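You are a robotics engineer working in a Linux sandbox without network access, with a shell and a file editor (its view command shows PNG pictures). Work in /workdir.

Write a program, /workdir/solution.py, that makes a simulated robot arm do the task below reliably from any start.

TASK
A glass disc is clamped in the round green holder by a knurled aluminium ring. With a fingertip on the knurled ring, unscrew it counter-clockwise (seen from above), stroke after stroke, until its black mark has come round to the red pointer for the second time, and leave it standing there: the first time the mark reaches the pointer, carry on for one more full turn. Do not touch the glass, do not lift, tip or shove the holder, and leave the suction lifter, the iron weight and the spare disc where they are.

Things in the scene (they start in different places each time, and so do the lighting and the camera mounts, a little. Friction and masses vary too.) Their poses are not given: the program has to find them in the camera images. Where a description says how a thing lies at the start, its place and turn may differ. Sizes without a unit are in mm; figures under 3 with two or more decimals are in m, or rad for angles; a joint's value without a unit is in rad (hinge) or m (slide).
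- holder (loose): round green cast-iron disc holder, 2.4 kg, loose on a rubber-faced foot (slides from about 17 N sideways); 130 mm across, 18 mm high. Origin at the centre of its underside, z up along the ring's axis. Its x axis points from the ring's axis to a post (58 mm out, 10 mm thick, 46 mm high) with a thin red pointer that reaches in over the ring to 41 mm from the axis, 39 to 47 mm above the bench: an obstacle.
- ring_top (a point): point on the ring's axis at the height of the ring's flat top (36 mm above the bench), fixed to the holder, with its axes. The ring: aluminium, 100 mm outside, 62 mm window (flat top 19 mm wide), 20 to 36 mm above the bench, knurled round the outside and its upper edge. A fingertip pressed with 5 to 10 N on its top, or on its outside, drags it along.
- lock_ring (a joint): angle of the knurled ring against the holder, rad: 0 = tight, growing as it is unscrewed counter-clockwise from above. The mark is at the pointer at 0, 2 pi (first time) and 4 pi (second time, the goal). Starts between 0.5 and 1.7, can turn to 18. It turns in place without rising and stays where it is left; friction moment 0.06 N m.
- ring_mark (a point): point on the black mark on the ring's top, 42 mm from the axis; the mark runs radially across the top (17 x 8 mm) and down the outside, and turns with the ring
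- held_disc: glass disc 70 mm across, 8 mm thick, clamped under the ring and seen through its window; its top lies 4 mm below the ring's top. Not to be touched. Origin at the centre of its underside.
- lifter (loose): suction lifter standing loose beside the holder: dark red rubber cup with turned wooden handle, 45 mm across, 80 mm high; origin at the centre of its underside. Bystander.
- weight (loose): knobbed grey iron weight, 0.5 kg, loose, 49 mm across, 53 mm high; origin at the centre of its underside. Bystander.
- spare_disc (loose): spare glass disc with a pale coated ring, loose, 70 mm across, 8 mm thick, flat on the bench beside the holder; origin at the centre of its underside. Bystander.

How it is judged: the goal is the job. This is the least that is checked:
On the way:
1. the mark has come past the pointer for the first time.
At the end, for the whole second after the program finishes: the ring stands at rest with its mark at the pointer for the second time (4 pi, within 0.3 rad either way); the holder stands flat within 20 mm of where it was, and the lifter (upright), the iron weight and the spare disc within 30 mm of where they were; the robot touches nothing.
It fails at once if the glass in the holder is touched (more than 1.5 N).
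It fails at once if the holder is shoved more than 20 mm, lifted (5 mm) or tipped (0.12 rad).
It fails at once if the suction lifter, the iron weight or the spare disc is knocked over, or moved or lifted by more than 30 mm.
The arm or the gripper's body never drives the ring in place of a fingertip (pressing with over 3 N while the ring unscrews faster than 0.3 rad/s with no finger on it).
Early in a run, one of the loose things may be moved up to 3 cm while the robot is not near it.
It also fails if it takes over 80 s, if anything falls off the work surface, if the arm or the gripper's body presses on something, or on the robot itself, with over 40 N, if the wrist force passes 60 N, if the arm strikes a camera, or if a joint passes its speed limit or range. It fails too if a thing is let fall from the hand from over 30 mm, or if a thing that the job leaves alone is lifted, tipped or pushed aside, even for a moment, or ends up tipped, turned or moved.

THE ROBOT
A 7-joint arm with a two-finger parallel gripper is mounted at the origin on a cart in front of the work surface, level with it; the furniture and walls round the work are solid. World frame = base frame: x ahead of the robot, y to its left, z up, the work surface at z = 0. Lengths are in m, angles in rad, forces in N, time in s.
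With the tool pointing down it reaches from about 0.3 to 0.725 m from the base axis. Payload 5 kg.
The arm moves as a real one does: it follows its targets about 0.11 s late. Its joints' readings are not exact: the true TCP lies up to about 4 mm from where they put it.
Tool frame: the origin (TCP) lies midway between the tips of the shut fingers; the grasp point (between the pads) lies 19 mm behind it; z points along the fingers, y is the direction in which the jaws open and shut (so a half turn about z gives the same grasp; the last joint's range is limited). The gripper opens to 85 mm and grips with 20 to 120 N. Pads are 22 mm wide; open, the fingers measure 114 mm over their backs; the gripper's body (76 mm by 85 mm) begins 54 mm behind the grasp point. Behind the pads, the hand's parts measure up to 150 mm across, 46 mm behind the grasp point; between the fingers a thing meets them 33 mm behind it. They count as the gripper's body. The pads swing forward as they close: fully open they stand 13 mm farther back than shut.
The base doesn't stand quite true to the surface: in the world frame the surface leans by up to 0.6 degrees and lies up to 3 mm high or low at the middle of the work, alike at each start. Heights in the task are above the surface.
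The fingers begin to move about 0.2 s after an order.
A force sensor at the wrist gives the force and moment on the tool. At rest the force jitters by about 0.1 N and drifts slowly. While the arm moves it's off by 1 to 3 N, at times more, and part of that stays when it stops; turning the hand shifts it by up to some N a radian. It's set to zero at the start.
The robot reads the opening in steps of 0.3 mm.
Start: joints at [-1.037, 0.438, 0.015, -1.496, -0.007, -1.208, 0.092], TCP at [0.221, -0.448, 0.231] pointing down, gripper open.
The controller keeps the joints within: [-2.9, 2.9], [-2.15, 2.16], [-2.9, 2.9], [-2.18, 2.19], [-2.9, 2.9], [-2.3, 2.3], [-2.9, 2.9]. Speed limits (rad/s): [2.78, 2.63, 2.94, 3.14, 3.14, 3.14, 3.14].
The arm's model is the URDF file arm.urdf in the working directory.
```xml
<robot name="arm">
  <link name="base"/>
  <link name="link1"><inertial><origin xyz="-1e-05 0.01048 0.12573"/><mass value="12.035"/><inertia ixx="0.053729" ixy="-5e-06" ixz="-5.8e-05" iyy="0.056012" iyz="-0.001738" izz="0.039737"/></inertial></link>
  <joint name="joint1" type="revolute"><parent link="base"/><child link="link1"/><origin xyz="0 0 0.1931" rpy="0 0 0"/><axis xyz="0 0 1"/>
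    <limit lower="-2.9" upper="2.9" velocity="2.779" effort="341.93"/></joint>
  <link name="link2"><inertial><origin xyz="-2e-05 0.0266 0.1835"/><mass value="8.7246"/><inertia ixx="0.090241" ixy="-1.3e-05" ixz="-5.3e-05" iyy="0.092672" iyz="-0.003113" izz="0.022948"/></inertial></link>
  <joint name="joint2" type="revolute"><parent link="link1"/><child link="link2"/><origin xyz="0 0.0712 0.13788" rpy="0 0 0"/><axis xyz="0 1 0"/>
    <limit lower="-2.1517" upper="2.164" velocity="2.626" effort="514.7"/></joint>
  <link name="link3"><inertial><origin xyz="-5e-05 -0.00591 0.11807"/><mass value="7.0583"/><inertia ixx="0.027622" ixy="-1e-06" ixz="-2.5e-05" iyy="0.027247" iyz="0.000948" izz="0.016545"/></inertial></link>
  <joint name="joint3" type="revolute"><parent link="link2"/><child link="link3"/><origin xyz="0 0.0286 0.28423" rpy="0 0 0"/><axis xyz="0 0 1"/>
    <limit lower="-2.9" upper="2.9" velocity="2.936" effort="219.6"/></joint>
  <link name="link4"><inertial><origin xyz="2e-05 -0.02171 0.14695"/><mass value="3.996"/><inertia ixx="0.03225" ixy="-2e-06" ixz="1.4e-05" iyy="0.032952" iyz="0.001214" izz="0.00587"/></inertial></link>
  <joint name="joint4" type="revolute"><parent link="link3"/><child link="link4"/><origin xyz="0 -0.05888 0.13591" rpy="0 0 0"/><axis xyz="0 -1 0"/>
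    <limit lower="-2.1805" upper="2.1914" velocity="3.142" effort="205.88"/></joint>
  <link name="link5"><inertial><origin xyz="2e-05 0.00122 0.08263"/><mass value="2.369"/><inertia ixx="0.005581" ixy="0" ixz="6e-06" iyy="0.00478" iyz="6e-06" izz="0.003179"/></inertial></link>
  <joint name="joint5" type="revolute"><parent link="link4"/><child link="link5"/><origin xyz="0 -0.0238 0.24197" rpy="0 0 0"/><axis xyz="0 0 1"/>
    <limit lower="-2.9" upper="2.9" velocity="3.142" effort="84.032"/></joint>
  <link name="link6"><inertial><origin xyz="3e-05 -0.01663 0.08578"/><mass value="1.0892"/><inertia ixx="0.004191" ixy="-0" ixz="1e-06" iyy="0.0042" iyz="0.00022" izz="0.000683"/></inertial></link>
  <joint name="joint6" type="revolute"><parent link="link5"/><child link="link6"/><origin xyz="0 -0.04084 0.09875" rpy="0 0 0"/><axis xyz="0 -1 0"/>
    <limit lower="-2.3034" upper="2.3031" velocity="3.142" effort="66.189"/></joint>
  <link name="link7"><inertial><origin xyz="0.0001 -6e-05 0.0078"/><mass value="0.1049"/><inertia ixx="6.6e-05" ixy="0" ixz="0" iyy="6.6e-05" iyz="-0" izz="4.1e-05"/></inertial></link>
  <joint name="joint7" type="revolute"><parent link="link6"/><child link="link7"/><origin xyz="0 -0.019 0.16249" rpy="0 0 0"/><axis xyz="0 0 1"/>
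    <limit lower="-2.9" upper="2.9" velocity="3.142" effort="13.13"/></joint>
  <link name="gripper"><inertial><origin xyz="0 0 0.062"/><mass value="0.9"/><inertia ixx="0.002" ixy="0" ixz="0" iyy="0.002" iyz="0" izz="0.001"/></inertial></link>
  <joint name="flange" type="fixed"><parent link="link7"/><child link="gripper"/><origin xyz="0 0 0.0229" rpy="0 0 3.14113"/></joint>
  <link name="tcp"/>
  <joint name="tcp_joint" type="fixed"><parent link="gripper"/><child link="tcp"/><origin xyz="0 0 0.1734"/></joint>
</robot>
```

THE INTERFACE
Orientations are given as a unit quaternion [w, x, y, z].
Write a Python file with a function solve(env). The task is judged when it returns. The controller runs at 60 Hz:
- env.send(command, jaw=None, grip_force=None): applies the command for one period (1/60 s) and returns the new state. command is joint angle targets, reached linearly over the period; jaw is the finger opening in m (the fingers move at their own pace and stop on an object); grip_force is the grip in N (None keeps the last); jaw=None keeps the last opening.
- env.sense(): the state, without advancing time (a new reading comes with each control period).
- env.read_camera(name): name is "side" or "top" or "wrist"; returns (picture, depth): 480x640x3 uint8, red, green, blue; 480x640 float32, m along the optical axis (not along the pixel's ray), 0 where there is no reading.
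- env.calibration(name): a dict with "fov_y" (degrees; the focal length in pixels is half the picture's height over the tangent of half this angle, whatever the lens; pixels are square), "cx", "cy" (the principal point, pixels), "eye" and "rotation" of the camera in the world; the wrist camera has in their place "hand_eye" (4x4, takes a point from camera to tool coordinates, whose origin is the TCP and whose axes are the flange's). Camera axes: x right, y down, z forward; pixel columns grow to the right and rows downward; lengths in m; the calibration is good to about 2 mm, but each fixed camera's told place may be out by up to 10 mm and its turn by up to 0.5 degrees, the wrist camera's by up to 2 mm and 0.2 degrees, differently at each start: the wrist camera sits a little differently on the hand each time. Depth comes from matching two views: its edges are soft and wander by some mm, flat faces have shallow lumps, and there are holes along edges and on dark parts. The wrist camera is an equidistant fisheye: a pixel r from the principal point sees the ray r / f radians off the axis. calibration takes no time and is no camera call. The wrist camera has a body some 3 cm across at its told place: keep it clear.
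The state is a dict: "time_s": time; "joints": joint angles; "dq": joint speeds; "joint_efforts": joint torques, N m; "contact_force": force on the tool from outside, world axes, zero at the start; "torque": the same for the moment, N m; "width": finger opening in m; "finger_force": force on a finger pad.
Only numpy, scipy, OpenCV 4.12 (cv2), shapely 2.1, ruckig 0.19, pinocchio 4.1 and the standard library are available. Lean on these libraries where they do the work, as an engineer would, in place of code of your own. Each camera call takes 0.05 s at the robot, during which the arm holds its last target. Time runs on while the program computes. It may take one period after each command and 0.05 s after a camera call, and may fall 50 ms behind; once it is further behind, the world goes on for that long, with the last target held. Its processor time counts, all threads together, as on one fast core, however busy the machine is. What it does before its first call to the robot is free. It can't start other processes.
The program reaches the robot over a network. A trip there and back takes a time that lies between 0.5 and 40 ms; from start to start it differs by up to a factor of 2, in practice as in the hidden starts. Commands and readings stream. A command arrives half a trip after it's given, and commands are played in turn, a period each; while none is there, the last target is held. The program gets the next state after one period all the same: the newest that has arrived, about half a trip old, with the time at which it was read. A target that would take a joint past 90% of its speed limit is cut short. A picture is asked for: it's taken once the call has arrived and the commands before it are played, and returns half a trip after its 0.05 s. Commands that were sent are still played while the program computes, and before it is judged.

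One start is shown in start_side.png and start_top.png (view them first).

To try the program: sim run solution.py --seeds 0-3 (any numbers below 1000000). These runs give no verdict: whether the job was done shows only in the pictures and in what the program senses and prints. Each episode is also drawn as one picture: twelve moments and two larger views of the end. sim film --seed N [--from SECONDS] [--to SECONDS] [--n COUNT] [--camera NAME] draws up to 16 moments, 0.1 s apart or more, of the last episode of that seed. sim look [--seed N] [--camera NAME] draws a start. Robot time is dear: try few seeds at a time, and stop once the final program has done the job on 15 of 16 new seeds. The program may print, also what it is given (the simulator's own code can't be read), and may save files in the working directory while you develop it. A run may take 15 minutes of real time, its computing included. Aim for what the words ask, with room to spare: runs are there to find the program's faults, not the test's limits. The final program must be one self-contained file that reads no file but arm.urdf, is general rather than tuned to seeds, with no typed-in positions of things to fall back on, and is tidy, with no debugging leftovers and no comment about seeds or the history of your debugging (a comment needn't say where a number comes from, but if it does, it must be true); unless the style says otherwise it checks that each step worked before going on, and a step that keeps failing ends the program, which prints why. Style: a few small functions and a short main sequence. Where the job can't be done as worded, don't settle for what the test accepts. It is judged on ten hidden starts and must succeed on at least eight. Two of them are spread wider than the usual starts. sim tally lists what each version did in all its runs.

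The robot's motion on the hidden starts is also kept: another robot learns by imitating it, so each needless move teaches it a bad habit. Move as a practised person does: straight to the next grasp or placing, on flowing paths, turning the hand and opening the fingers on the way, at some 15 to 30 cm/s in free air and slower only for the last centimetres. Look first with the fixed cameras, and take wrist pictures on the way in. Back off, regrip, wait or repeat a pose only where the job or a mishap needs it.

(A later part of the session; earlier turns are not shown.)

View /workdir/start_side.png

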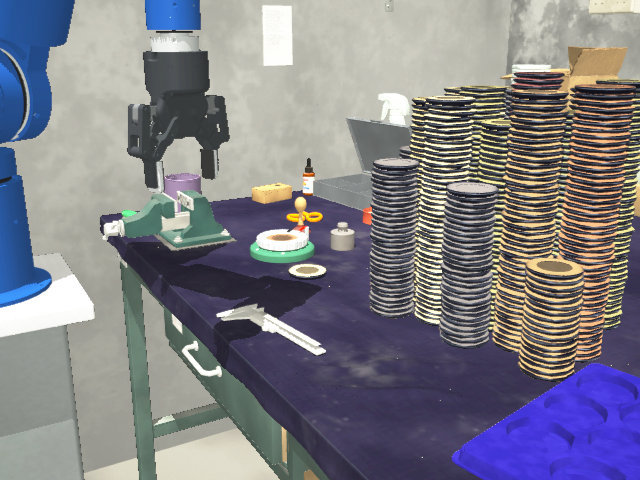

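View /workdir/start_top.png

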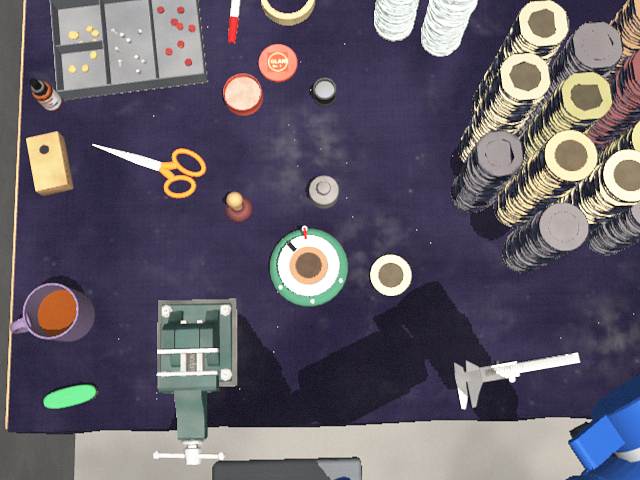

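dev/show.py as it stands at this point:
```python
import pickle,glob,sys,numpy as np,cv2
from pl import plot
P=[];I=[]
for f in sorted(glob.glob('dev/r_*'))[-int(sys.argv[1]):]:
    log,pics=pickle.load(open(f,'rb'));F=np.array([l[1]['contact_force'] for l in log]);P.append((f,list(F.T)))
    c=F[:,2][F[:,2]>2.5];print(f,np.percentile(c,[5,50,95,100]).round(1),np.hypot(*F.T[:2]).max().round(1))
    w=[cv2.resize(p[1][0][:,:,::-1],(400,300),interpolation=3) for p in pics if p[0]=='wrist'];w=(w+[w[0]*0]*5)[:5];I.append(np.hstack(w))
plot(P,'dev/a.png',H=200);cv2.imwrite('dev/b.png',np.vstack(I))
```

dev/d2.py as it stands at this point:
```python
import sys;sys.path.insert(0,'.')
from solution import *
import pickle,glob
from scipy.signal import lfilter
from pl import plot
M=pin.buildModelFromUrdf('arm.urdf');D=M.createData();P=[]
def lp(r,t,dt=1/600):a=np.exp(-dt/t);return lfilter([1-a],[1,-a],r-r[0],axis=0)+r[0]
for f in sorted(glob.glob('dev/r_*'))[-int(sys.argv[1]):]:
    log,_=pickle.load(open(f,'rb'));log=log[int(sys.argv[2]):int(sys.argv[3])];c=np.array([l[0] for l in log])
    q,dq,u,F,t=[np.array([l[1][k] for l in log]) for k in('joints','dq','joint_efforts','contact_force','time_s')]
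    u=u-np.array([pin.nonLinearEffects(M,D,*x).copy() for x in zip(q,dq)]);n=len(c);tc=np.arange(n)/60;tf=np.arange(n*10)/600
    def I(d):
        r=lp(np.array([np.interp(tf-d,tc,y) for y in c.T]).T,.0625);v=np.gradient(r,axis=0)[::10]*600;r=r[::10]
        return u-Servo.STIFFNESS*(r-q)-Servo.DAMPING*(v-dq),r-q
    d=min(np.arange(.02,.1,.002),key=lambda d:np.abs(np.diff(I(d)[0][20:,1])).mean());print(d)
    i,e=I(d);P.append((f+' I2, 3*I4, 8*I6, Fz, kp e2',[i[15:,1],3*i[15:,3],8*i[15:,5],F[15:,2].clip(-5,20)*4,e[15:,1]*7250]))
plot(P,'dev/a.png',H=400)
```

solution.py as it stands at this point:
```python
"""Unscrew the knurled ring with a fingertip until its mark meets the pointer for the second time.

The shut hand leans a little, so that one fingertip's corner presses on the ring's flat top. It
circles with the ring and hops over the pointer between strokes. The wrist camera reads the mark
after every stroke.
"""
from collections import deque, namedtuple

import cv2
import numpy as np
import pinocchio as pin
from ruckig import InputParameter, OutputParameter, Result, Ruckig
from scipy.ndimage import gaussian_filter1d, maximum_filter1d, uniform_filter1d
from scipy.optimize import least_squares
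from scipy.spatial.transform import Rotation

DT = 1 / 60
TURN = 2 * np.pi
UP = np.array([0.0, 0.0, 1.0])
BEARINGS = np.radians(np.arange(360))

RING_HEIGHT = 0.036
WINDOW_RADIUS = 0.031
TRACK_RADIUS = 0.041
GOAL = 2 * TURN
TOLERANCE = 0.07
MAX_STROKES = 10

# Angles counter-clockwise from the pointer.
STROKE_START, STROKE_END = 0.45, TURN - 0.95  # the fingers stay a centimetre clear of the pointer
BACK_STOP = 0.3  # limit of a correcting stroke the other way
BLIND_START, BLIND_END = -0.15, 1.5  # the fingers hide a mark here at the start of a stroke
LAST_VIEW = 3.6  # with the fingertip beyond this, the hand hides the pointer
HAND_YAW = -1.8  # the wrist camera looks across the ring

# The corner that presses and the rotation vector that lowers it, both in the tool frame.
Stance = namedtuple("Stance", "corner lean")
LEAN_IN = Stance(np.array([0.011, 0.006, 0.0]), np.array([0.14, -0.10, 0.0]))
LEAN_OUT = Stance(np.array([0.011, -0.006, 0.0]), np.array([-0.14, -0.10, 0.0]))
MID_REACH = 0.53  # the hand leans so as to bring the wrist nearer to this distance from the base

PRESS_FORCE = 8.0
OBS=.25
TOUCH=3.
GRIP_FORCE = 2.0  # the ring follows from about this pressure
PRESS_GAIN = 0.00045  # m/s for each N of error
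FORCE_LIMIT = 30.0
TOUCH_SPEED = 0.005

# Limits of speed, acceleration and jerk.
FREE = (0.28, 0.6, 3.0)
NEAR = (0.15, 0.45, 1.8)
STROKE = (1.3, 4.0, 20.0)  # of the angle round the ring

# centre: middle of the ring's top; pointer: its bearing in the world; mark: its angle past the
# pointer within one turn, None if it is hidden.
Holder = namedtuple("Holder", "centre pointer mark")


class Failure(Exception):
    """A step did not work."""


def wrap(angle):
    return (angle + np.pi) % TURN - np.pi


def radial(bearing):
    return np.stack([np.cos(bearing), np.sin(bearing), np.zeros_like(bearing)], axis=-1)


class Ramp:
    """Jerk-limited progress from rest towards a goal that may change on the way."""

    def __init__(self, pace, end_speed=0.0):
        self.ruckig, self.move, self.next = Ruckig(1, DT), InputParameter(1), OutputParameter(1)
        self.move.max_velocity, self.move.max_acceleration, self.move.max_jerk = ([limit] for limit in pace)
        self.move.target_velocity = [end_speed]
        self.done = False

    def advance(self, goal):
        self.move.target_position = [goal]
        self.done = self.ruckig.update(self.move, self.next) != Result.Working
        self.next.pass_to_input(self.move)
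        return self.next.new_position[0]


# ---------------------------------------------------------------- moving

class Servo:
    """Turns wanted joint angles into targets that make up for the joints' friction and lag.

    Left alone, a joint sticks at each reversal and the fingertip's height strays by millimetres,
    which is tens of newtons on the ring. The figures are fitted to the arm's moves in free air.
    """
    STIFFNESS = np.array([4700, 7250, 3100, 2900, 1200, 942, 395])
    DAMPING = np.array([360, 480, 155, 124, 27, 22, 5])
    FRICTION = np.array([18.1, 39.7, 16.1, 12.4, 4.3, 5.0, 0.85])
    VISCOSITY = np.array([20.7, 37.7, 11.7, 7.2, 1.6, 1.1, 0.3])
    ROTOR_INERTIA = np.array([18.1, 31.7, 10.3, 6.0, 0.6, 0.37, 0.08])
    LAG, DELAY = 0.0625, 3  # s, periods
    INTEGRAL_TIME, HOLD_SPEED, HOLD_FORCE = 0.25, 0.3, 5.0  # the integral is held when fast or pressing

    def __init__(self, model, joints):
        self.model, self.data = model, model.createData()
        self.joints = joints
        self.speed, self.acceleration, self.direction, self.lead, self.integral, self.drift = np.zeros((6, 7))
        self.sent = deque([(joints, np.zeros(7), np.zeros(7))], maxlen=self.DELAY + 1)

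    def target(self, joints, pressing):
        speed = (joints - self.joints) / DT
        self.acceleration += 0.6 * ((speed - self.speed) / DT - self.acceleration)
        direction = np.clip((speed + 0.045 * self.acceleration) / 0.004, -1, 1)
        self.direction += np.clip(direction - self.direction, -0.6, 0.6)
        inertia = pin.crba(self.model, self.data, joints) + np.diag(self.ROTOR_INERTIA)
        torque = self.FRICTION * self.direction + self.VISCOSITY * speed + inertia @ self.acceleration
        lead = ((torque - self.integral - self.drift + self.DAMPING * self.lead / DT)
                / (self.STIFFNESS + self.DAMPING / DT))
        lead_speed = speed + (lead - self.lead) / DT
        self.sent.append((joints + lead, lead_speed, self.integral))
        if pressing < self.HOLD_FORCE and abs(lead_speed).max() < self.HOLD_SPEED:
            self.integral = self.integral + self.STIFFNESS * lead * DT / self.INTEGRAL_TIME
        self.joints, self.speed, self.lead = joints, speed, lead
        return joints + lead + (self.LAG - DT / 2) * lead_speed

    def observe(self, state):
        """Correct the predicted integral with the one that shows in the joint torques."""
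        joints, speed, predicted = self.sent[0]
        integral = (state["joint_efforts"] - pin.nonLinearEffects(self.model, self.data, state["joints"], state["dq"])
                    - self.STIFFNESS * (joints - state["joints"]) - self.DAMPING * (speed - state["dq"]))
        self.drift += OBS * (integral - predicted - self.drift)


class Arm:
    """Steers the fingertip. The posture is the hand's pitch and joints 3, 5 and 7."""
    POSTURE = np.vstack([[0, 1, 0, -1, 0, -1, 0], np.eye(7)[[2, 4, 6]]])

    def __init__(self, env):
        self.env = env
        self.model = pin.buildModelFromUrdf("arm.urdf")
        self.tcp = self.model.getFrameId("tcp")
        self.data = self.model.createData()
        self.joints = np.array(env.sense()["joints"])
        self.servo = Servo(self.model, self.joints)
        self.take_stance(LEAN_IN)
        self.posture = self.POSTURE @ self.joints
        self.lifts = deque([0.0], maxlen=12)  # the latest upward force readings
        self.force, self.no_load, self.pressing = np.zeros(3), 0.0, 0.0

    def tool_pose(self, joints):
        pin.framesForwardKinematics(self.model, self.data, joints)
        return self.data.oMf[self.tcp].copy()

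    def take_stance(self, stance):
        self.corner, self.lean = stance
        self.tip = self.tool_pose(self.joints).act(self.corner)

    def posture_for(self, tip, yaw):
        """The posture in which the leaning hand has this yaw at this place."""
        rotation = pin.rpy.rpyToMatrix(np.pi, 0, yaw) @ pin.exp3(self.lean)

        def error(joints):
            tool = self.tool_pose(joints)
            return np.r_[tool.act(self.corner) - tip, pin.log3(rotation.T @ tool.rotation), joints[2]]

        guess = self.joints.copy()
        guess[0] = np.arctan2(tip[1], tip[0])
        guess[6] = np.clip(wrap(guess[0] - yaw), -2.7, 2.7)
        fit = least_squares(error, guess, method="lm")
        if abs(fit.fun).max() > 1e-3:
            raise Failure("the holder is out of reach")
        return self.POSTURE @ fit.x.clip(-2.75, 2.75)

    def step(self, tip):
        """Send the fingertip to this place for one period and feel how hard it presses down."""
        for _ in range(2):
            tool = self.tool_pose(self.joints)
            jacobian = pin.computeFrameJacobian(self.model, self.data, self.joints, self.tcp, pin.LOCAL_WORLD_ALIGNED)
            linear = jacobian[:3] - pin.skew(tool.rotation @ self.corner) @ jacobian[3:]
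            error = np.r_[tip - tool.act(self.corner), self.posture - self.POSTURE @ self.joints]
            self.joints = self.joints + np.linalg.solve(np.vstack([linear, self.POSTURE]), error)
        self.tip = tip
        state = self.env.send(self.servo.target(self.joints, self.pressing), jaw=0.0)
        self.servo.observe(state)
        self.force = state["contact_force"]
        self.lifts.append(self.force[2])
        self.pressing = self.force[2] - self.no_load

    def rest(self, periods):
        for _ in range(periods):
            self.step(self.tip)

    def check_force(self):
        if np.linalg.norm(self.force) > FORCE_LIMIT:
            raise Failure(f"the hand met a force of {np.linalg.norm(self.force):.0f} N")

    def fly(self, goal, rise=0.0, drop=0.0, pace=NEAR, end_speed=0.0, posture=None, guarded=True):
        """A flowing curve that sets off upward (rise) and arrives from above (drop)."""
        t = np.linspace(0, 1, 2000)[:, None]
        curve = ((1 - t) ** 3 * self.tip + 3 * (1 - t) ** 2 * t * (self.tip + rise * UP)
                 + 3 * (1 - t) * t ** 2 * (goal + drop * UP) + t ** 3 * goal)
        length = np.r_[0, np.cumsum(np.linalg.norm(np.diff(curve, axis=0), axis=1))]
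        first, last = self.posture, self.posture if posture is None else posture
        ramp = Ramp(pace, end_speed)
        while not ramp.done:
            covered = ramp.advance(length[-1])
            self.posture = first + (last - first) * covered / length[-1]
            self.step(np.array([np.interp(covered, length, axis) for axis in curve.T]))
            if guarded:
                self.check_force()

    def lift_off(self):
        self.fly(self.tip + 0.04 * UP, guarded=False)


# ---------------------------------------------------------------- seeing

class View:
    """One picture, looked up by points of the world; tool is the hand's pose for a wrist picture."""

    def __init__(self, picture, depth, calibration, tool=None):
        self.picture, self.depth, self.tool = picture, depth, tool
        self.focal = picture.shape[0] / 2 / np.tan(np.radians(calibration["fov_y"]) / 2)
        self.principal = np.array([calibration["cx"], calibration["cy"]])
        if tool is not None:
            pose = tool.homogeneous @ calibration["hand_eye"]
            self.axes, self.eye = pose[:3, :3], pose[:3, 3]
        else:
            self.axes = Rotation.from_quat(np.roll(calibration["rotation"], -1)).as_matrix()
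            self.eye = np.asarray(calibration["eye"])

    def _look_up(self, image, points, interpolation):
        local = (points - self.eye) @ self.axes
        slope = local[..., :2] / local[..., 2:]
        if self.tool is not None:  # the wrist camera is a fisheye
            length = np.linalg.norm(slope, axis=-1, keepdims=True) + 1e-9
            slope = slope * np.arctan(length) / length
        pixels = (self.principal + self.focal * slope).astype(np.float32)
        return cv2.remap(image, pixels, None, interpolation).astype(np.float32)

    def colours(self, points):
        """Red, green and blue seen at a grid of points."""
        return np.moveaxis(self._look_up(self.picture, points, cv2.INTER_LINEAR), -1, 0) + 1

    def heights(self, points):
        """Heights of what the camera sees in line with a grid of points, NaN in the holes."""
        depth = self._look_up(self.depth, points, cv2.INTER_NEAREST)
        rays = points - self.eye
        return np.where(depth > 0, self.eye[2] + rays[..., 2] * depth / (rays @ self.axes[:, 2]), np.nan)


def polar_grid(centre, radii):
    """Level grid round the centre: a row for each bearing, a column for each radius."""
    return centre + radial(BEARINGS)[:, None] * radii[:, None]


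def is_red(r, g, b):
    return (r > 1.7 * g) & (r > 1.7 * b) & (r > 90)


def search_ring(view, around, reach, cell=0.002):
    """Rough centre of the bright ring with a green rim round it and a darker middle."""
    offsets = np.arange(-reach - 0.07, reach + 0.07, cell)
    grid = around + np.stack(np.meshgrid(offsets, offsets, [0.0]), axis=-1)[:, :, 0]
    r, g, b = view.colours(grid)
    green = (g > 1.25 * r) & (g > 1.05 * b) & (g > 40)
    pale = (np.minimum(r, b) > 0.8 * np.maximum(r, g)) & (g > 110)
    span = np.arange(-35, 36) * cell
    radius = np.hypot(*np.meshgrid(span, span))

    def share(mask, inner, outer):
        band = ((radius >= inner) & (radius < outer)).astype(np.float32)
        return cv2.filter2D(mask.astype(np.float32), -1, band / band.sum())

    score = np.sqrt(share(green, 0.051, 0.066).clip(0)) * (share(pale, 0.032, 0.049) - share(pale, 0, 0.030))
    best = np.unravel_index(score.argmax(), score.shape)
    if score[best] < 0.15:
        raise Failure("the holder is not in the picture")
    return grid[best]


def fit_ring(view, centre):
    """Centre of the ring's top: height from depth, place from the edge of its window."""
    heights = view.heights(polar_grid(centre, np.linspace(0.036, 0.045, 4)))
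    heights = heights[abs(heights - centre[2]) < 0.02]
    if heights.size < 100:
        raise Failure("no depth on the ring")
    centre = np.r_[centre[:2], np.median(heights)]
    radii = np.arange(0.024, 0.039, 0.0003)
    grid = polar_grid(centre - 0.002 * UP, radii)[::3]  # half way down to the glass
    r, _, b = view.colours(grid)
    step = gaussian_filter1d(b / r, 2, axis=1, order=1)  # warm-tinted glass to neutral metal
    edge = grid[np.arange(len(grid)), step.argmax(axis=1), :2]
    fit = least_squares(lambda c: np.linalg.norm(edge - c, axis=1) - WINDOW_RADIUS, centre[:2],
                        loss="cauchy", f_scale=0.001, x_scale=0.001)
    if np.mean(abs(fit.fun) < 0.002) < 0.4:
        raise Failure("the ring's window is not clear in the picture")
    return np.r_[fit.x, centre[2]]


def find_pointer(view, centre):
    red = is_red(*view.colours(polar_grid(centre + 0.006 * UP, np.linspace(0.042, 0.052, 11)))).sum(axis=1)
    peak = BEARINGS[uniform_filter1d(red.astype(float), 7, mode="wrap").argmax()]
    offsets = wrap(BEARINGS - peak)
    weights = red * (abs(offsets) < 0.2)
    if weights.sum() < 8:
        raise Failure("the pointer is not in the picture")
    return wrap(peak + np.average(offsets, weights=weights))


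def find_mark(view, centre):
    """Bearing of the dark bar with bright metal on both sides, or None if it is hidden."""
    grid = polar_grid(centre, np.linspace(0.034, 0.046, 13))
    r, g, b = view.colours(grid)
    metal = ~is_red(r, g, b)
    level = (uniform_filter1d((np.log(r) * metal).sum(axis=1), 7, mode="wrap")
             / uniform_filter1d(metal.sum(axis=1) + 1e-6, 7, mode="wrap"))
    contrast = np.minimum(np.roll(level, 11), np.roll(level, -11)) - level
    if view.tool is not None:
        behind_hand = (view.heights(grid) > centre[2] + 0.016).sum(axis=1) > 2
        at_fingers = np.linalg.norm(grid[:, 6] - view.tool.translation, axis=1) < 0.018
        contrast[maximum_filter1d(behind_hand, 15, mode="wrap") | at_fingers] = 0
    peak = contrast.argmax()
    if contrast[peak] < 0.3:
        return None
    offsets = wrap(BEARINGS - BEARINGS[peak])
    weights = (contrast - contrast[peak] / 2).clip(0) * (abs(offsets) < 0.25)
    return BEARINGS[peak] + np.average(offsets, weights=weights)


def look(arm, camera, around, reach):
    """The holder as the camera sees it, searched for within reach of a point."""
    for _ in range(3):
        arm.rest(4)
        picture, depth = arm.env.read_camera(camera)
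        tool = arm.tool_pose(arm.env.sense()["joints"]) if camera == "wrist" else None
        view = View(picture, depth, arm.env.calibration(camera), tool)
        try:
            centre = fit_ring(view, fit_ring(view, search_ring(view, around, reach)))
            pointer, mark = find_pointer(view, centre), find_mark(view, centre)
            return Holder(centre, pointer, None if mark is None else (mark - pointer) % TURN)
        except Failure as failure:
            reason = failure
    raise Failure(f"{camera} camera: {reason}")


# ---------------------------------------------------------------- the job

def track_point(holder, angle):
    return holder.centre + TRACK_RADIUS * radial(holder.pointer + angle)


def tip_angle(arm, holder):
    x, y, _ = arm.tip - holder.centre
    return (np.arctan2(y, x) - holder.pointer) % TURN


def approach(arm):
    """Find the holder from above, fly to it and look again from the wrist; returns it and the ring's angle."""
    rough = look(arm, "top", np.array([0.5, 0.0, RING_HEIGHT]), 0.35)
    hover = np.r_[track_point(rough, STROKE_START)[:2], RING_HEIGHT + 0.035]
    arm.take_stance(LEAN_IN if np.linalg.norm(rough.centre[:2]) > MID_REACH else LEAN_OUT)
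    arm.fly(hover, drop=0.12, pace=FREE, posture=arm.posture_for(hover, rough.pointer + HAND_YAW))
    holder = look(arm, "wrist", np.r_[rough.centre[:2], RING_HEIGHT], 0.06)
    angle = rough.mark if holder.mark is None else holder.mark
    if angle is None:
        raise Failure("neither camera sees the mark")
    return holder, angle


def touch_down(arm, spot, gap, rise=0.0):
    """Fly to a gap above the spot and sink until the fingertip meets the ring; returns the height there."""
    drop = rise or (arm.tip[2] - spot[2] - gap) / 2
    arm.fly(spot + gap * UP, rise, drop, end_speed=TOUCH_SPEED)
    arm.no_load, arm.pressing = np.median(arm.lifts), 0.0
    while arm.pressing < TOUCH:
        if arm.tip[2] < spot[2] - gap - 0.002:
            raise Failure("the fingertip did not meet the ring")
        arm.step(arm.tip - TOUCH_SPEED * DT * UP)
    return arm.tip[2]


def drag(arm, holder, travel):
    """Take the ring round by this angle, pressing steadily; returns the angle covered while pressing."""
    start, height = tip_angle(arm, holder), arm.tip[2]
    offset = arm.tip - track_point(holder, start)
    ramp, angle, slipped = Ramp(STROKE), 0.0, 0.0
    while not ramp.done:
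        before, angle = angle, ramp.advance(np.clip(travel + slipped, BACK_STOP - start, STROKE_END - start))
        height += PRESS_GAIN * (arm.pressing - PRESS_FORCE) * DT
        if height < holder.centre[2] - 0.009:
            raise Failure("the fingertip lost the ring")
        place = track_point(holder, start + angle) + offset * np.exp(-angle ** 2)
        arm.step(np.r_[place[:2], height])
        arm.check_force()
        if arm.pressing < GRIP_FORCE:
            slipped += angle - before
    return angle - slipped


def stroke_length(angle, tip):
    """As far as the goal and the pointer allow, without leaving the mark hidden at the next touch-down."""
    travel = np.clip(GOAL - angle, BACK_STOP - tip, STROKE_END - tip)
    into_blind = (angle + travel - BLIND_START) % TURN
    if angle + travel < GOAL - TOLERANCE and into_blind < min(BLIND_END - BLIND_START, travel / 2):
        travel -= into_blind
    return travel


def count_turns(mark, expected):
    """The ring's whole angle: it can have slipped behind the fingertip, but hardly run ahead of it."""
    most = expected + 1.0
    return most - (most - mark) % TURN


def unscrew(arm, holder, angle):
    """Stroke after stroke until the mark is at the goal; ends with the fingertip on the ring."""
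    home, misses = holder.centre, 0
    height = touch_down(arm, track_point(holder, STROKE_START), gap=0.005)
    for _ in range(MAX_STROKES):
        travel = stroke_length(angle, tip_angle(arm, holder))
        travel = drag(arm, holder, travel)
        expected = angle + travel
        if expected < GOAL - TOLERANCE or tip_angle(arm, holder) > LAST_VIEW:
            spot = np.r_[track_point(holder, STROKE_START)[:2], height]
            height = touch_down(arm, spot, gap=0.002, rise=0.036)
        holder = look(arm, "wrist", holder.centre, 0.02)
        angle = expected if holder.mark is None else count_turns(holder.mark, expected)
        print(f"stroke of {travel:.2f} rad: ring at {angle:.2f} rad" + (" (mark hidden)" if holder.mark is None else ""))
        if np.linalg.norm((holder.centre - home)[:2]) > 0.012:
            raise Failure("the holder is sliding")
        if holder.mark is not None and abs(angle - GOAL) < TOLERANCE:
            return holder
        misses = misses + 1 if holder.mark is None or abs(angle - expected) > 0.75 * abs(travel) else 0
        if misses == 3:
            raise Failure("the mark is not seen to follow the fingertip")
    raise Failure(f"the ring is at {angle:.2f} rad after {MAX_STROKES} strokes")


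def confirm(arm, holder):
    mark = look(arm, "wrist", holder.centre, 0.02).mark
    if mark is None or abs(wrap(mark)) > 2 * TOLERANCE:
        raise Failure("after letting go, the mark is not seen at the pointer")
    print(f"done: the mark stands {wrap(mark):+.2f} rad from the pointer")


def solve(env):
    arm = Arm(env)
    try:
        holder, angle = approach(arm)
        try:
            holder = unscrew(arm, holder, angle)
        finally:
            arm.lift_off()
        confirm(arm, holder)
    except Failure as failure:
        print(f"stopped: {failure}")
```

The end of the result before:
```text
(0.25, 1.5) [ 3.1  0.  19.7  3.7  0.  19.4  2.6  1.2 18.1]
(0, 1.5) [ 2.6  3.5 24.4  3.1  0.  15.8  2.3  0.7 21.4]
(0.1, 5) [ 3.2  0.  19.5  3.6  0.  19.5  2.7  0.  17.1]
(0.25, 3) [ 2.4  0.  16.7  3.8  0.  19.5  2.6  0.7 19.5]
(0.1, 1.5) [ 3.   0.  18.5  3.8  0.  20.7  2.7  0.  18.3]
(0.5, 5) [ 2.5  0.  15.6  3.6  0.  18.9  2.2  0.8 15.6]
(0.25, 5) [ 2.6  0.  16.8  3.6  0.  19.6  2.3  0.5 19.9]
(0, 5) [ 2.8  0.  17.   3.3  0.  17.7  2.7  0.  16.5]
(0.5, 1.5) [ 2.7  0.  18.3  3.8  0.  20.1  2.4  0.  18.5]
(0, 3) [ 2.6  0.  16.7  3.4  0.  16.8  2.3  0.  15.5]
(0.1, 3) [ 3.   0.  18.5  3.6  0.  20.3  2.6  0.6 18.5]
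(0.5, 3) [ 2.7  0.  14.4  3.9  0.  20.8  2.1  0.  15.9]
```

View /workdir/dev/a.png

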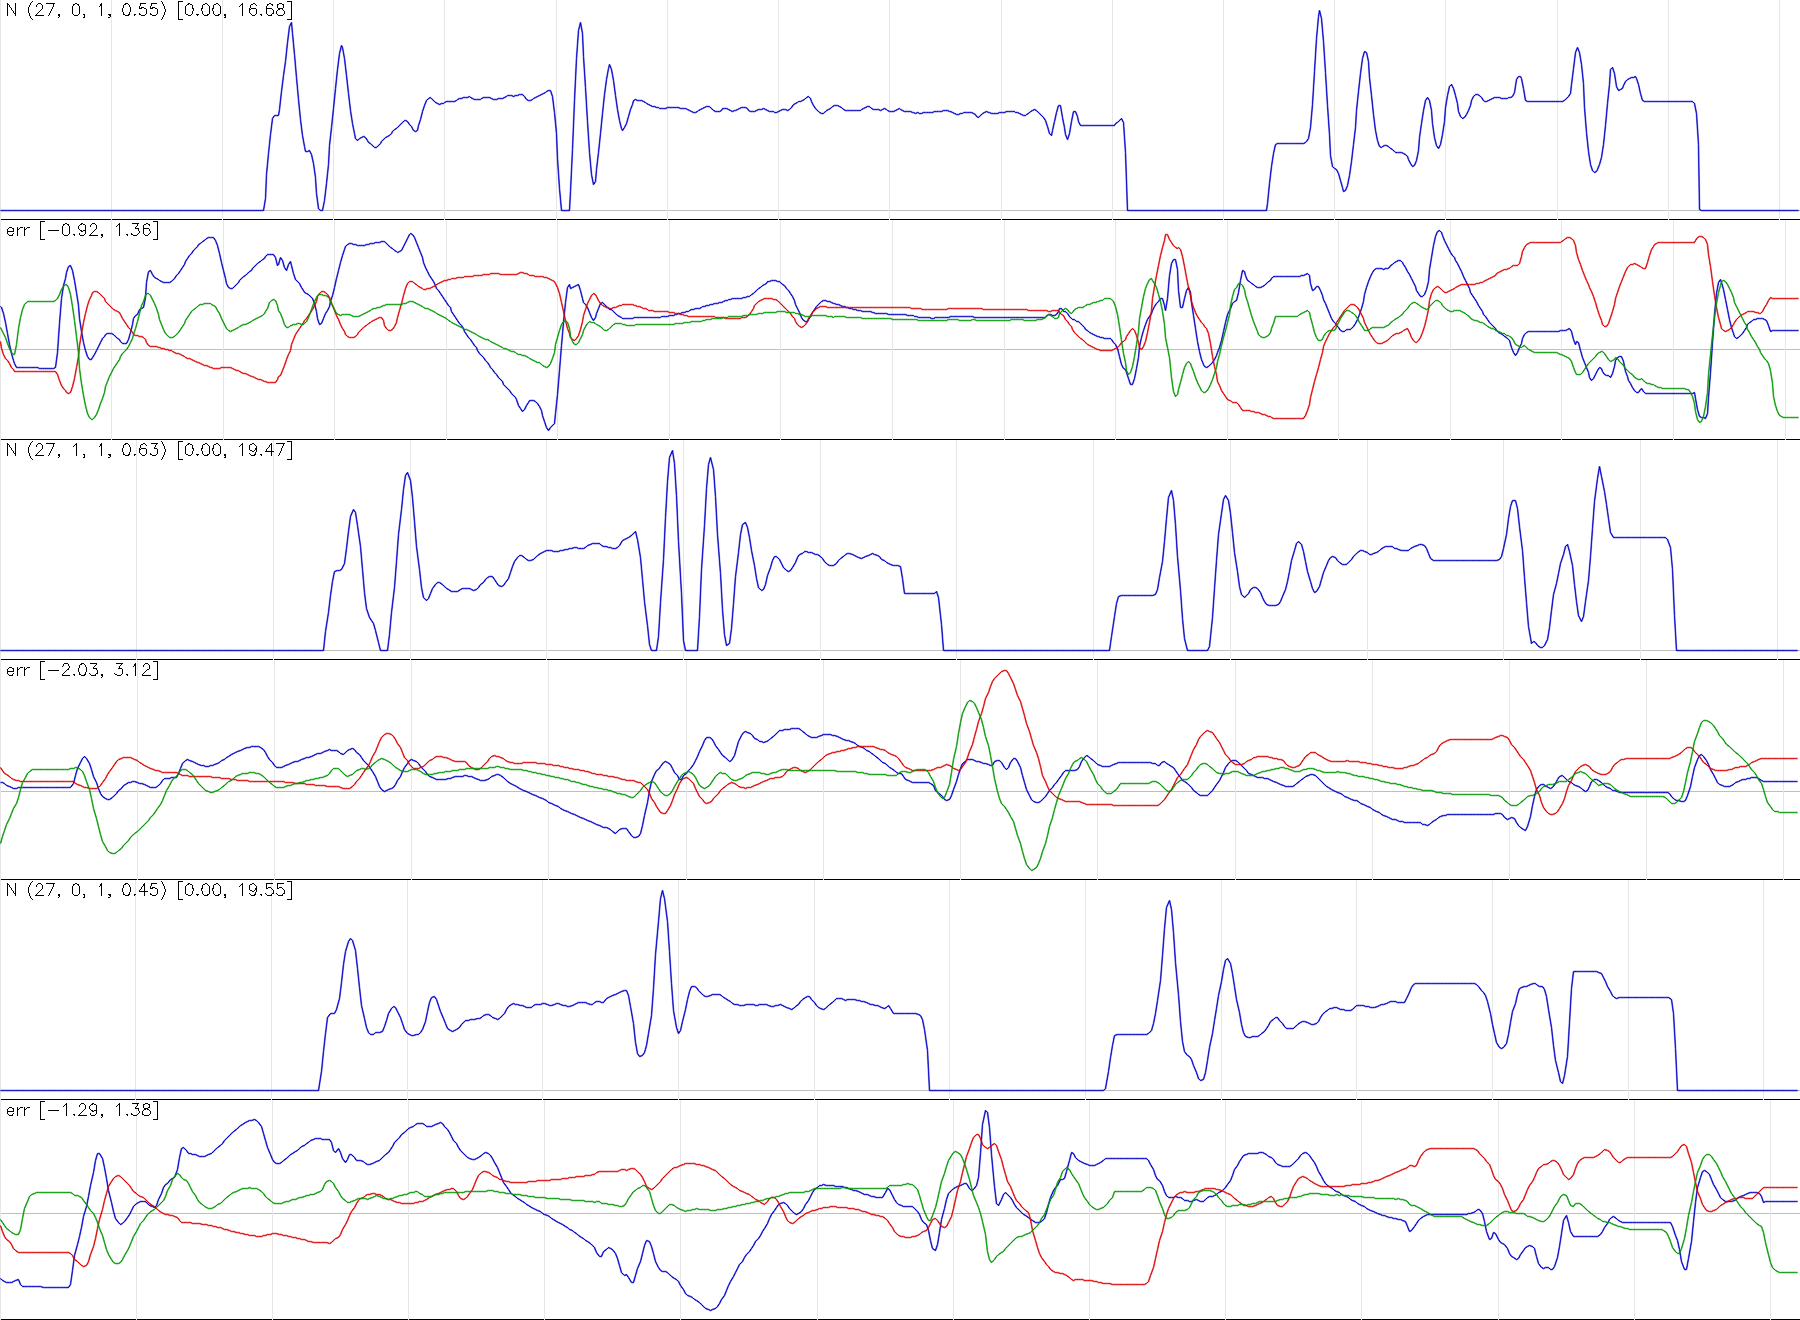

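```bash
cd /workdir; python3 - <<'E'
s=open('solution.py').read()
a=s.index("class Ramp");b=s.index("# ---------------------------------------------------------------- moving")
s=s[:a]+'''def timing(distance, pace, end_speed=0.0):
    """Distance covered after each period of a jerk-limited move from rest."""
    move, trajectory = InputParameter(1), Trajectory(1)
    move.target_position, move.target_velocity = [distance], [end_speed]
    move.max_velocity, move.max_acceleration, move.max_jerk = ([limit] for limit in pace)
    Ruckig(1).calculate(move, trajectory)
    times = np.linspace(0, trajectory.duration, int(np.ceil(trajectory.duration / DT)) + 1)[1:]
    return np.array([trajectory.at_time(t)[0][0] for t in times])


'''+s[b:]
s=s.replace("InputParameter, OutputParameter, Result, Ruckig","InputParameter, Ruckig, Trajectory")
s=s.replace("""        ramp = Ramp(pace, end_speed)
        while not ramp.done:
            covered = ramp.advance(length[-1])
""","""        for covered in timing(length[-1], pace, end_speed):
""")
s=s.replace("""    ramp, angle, slipped = Ramp(STROKE), 0.0, 0.0
    while not ramp.done:
        before, angle = angle, ramp.advance(np.clip(travel + slipped, BACK_STOP - start, STROKE_END - start))
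""","""    lead = deque([0.0] * STROKE_EASING, maxlen=STROKE_EASING)  # a steady ramp, eased by two running means
    eased = deque([0.0] * (STROKE_EASING // 2), maxlen=STROKE_EASING // 2)
    angle = slipped = 0.0
    while abs((goal := np.clip(travel + slipped, BACK_STOP - start, STROKE_END - start)) - angle) > 1e-3:
        lead.append(lead[-1] + np.clip(goal - lead[-1], -STROKE_SPEED * DT, STROKE_SPEED * DT))
        eased.append(np.mean(lead))
        before, angle = angle, np.mean(eased)
""").replace("STROKE = (1.3, 4.0, 20.0)  # of the angle round the ring\n","").replace("TOUCH_SPEED = 0.005\n","TOUCH_SPEED = 0.005\nSTROKE_SPEED = 1.3  # rad/s\nSTROKE_EASING = 20  # periods\n")
s=s.replace("        if arm.pressing < GRIP_FORCE:\n","        if arm.pressing < GRIP_FORCE and lead[-1] != goal:\n").replace("OBS=.25","OBS=.35")
open('solution.py','w').write(s)
E
cat solution.py dev/wrap.py > dev/logged.py; sim run dev/logged.py --seeds 0-2; python3 dev/show.py 3;cp dev/a.png dev/c.png; python3 dev/d2.py 3 280 760
```

View /workdir/dev/c.png

View /workdir/dev/a.png

```text
seed 0: ran (22.19 s, 0.12 s of it while the program computed)
  peaks (forces smoothed over 0.04 s; joint_speed as a share of its limit): {'wrist_N': 14.13, 'joint_speed': 0.28}
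  printed:
    stroke of 4.62 rad: ring at 5.98 rad
    stroke of 4.85 rad: ring at 10.59 rad
    stroke of 1.97 rad: ring at 12.38 rad
    stroke of 0.18 rad: ring at 12.55 rad
    done: the mark stands -0.01 rad from the pointer
    dev/r_1799214689254.pkl
seed 1: ran (22.9 s, 0.12 s of it while the program computed)
  peaks (forces smoothed over 0.04 s; joint_speed as a share of its limit): {'wrist_N': 13.83, 'joint_speed': 0.23}
  printed:
    stroke of 4.88 rad: ring at 5.29 rad
    stroke of 4.89 rad: ring at 9.92 rad
    stroke of 2.65 rad: ring at 12.38 rad
    stroke of 0.18 rad: ring at 12.56 rad
    done: the mark stands -0.01 rad from the pointer
    dev/r_1799214689336.pkl
seed 2: ran (22.01 s, 0.12 s of it while the program computed)
  peaks (forces smoothed over 0.04 s; joint_speed as a share of its limit): {'wrist_N': 15.46, 'joint_speed': 0.28}
  printed:
    stroke of 4.49 rad: ring at 5.93 rad
    stroke of 4.89 rad: ring at 10.58 rad
    stroke of 1.99 rad: ring at 12.35 rad
    stroke of 0.22 rad: ring at 12.55 rad
    done: the mark stands -0.03 rad from the pointer
    dev/r_1799214689293.pkl
seed 0 drawn, picture: /workdir/pics/film_22_0.png
seed 1 drawn, picture: /workdir/pics/film_22_1.png
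seed 2 drawn, picture: /workdir/pics/film_22_2.png
3 run
dev/r_1799214689254.pkl [ 4.3  7.9 10.9 15.6] 5.3
dev/r_1799214689293.pkl [ 4.4  7.7 11.  16.3] 6.2
dev/r_1799214689336.pkl [ 4.3  7.9 11.1 15.1] 6.9
0.03999999999999998
0.03999999999999998
0.04199999999999998
```

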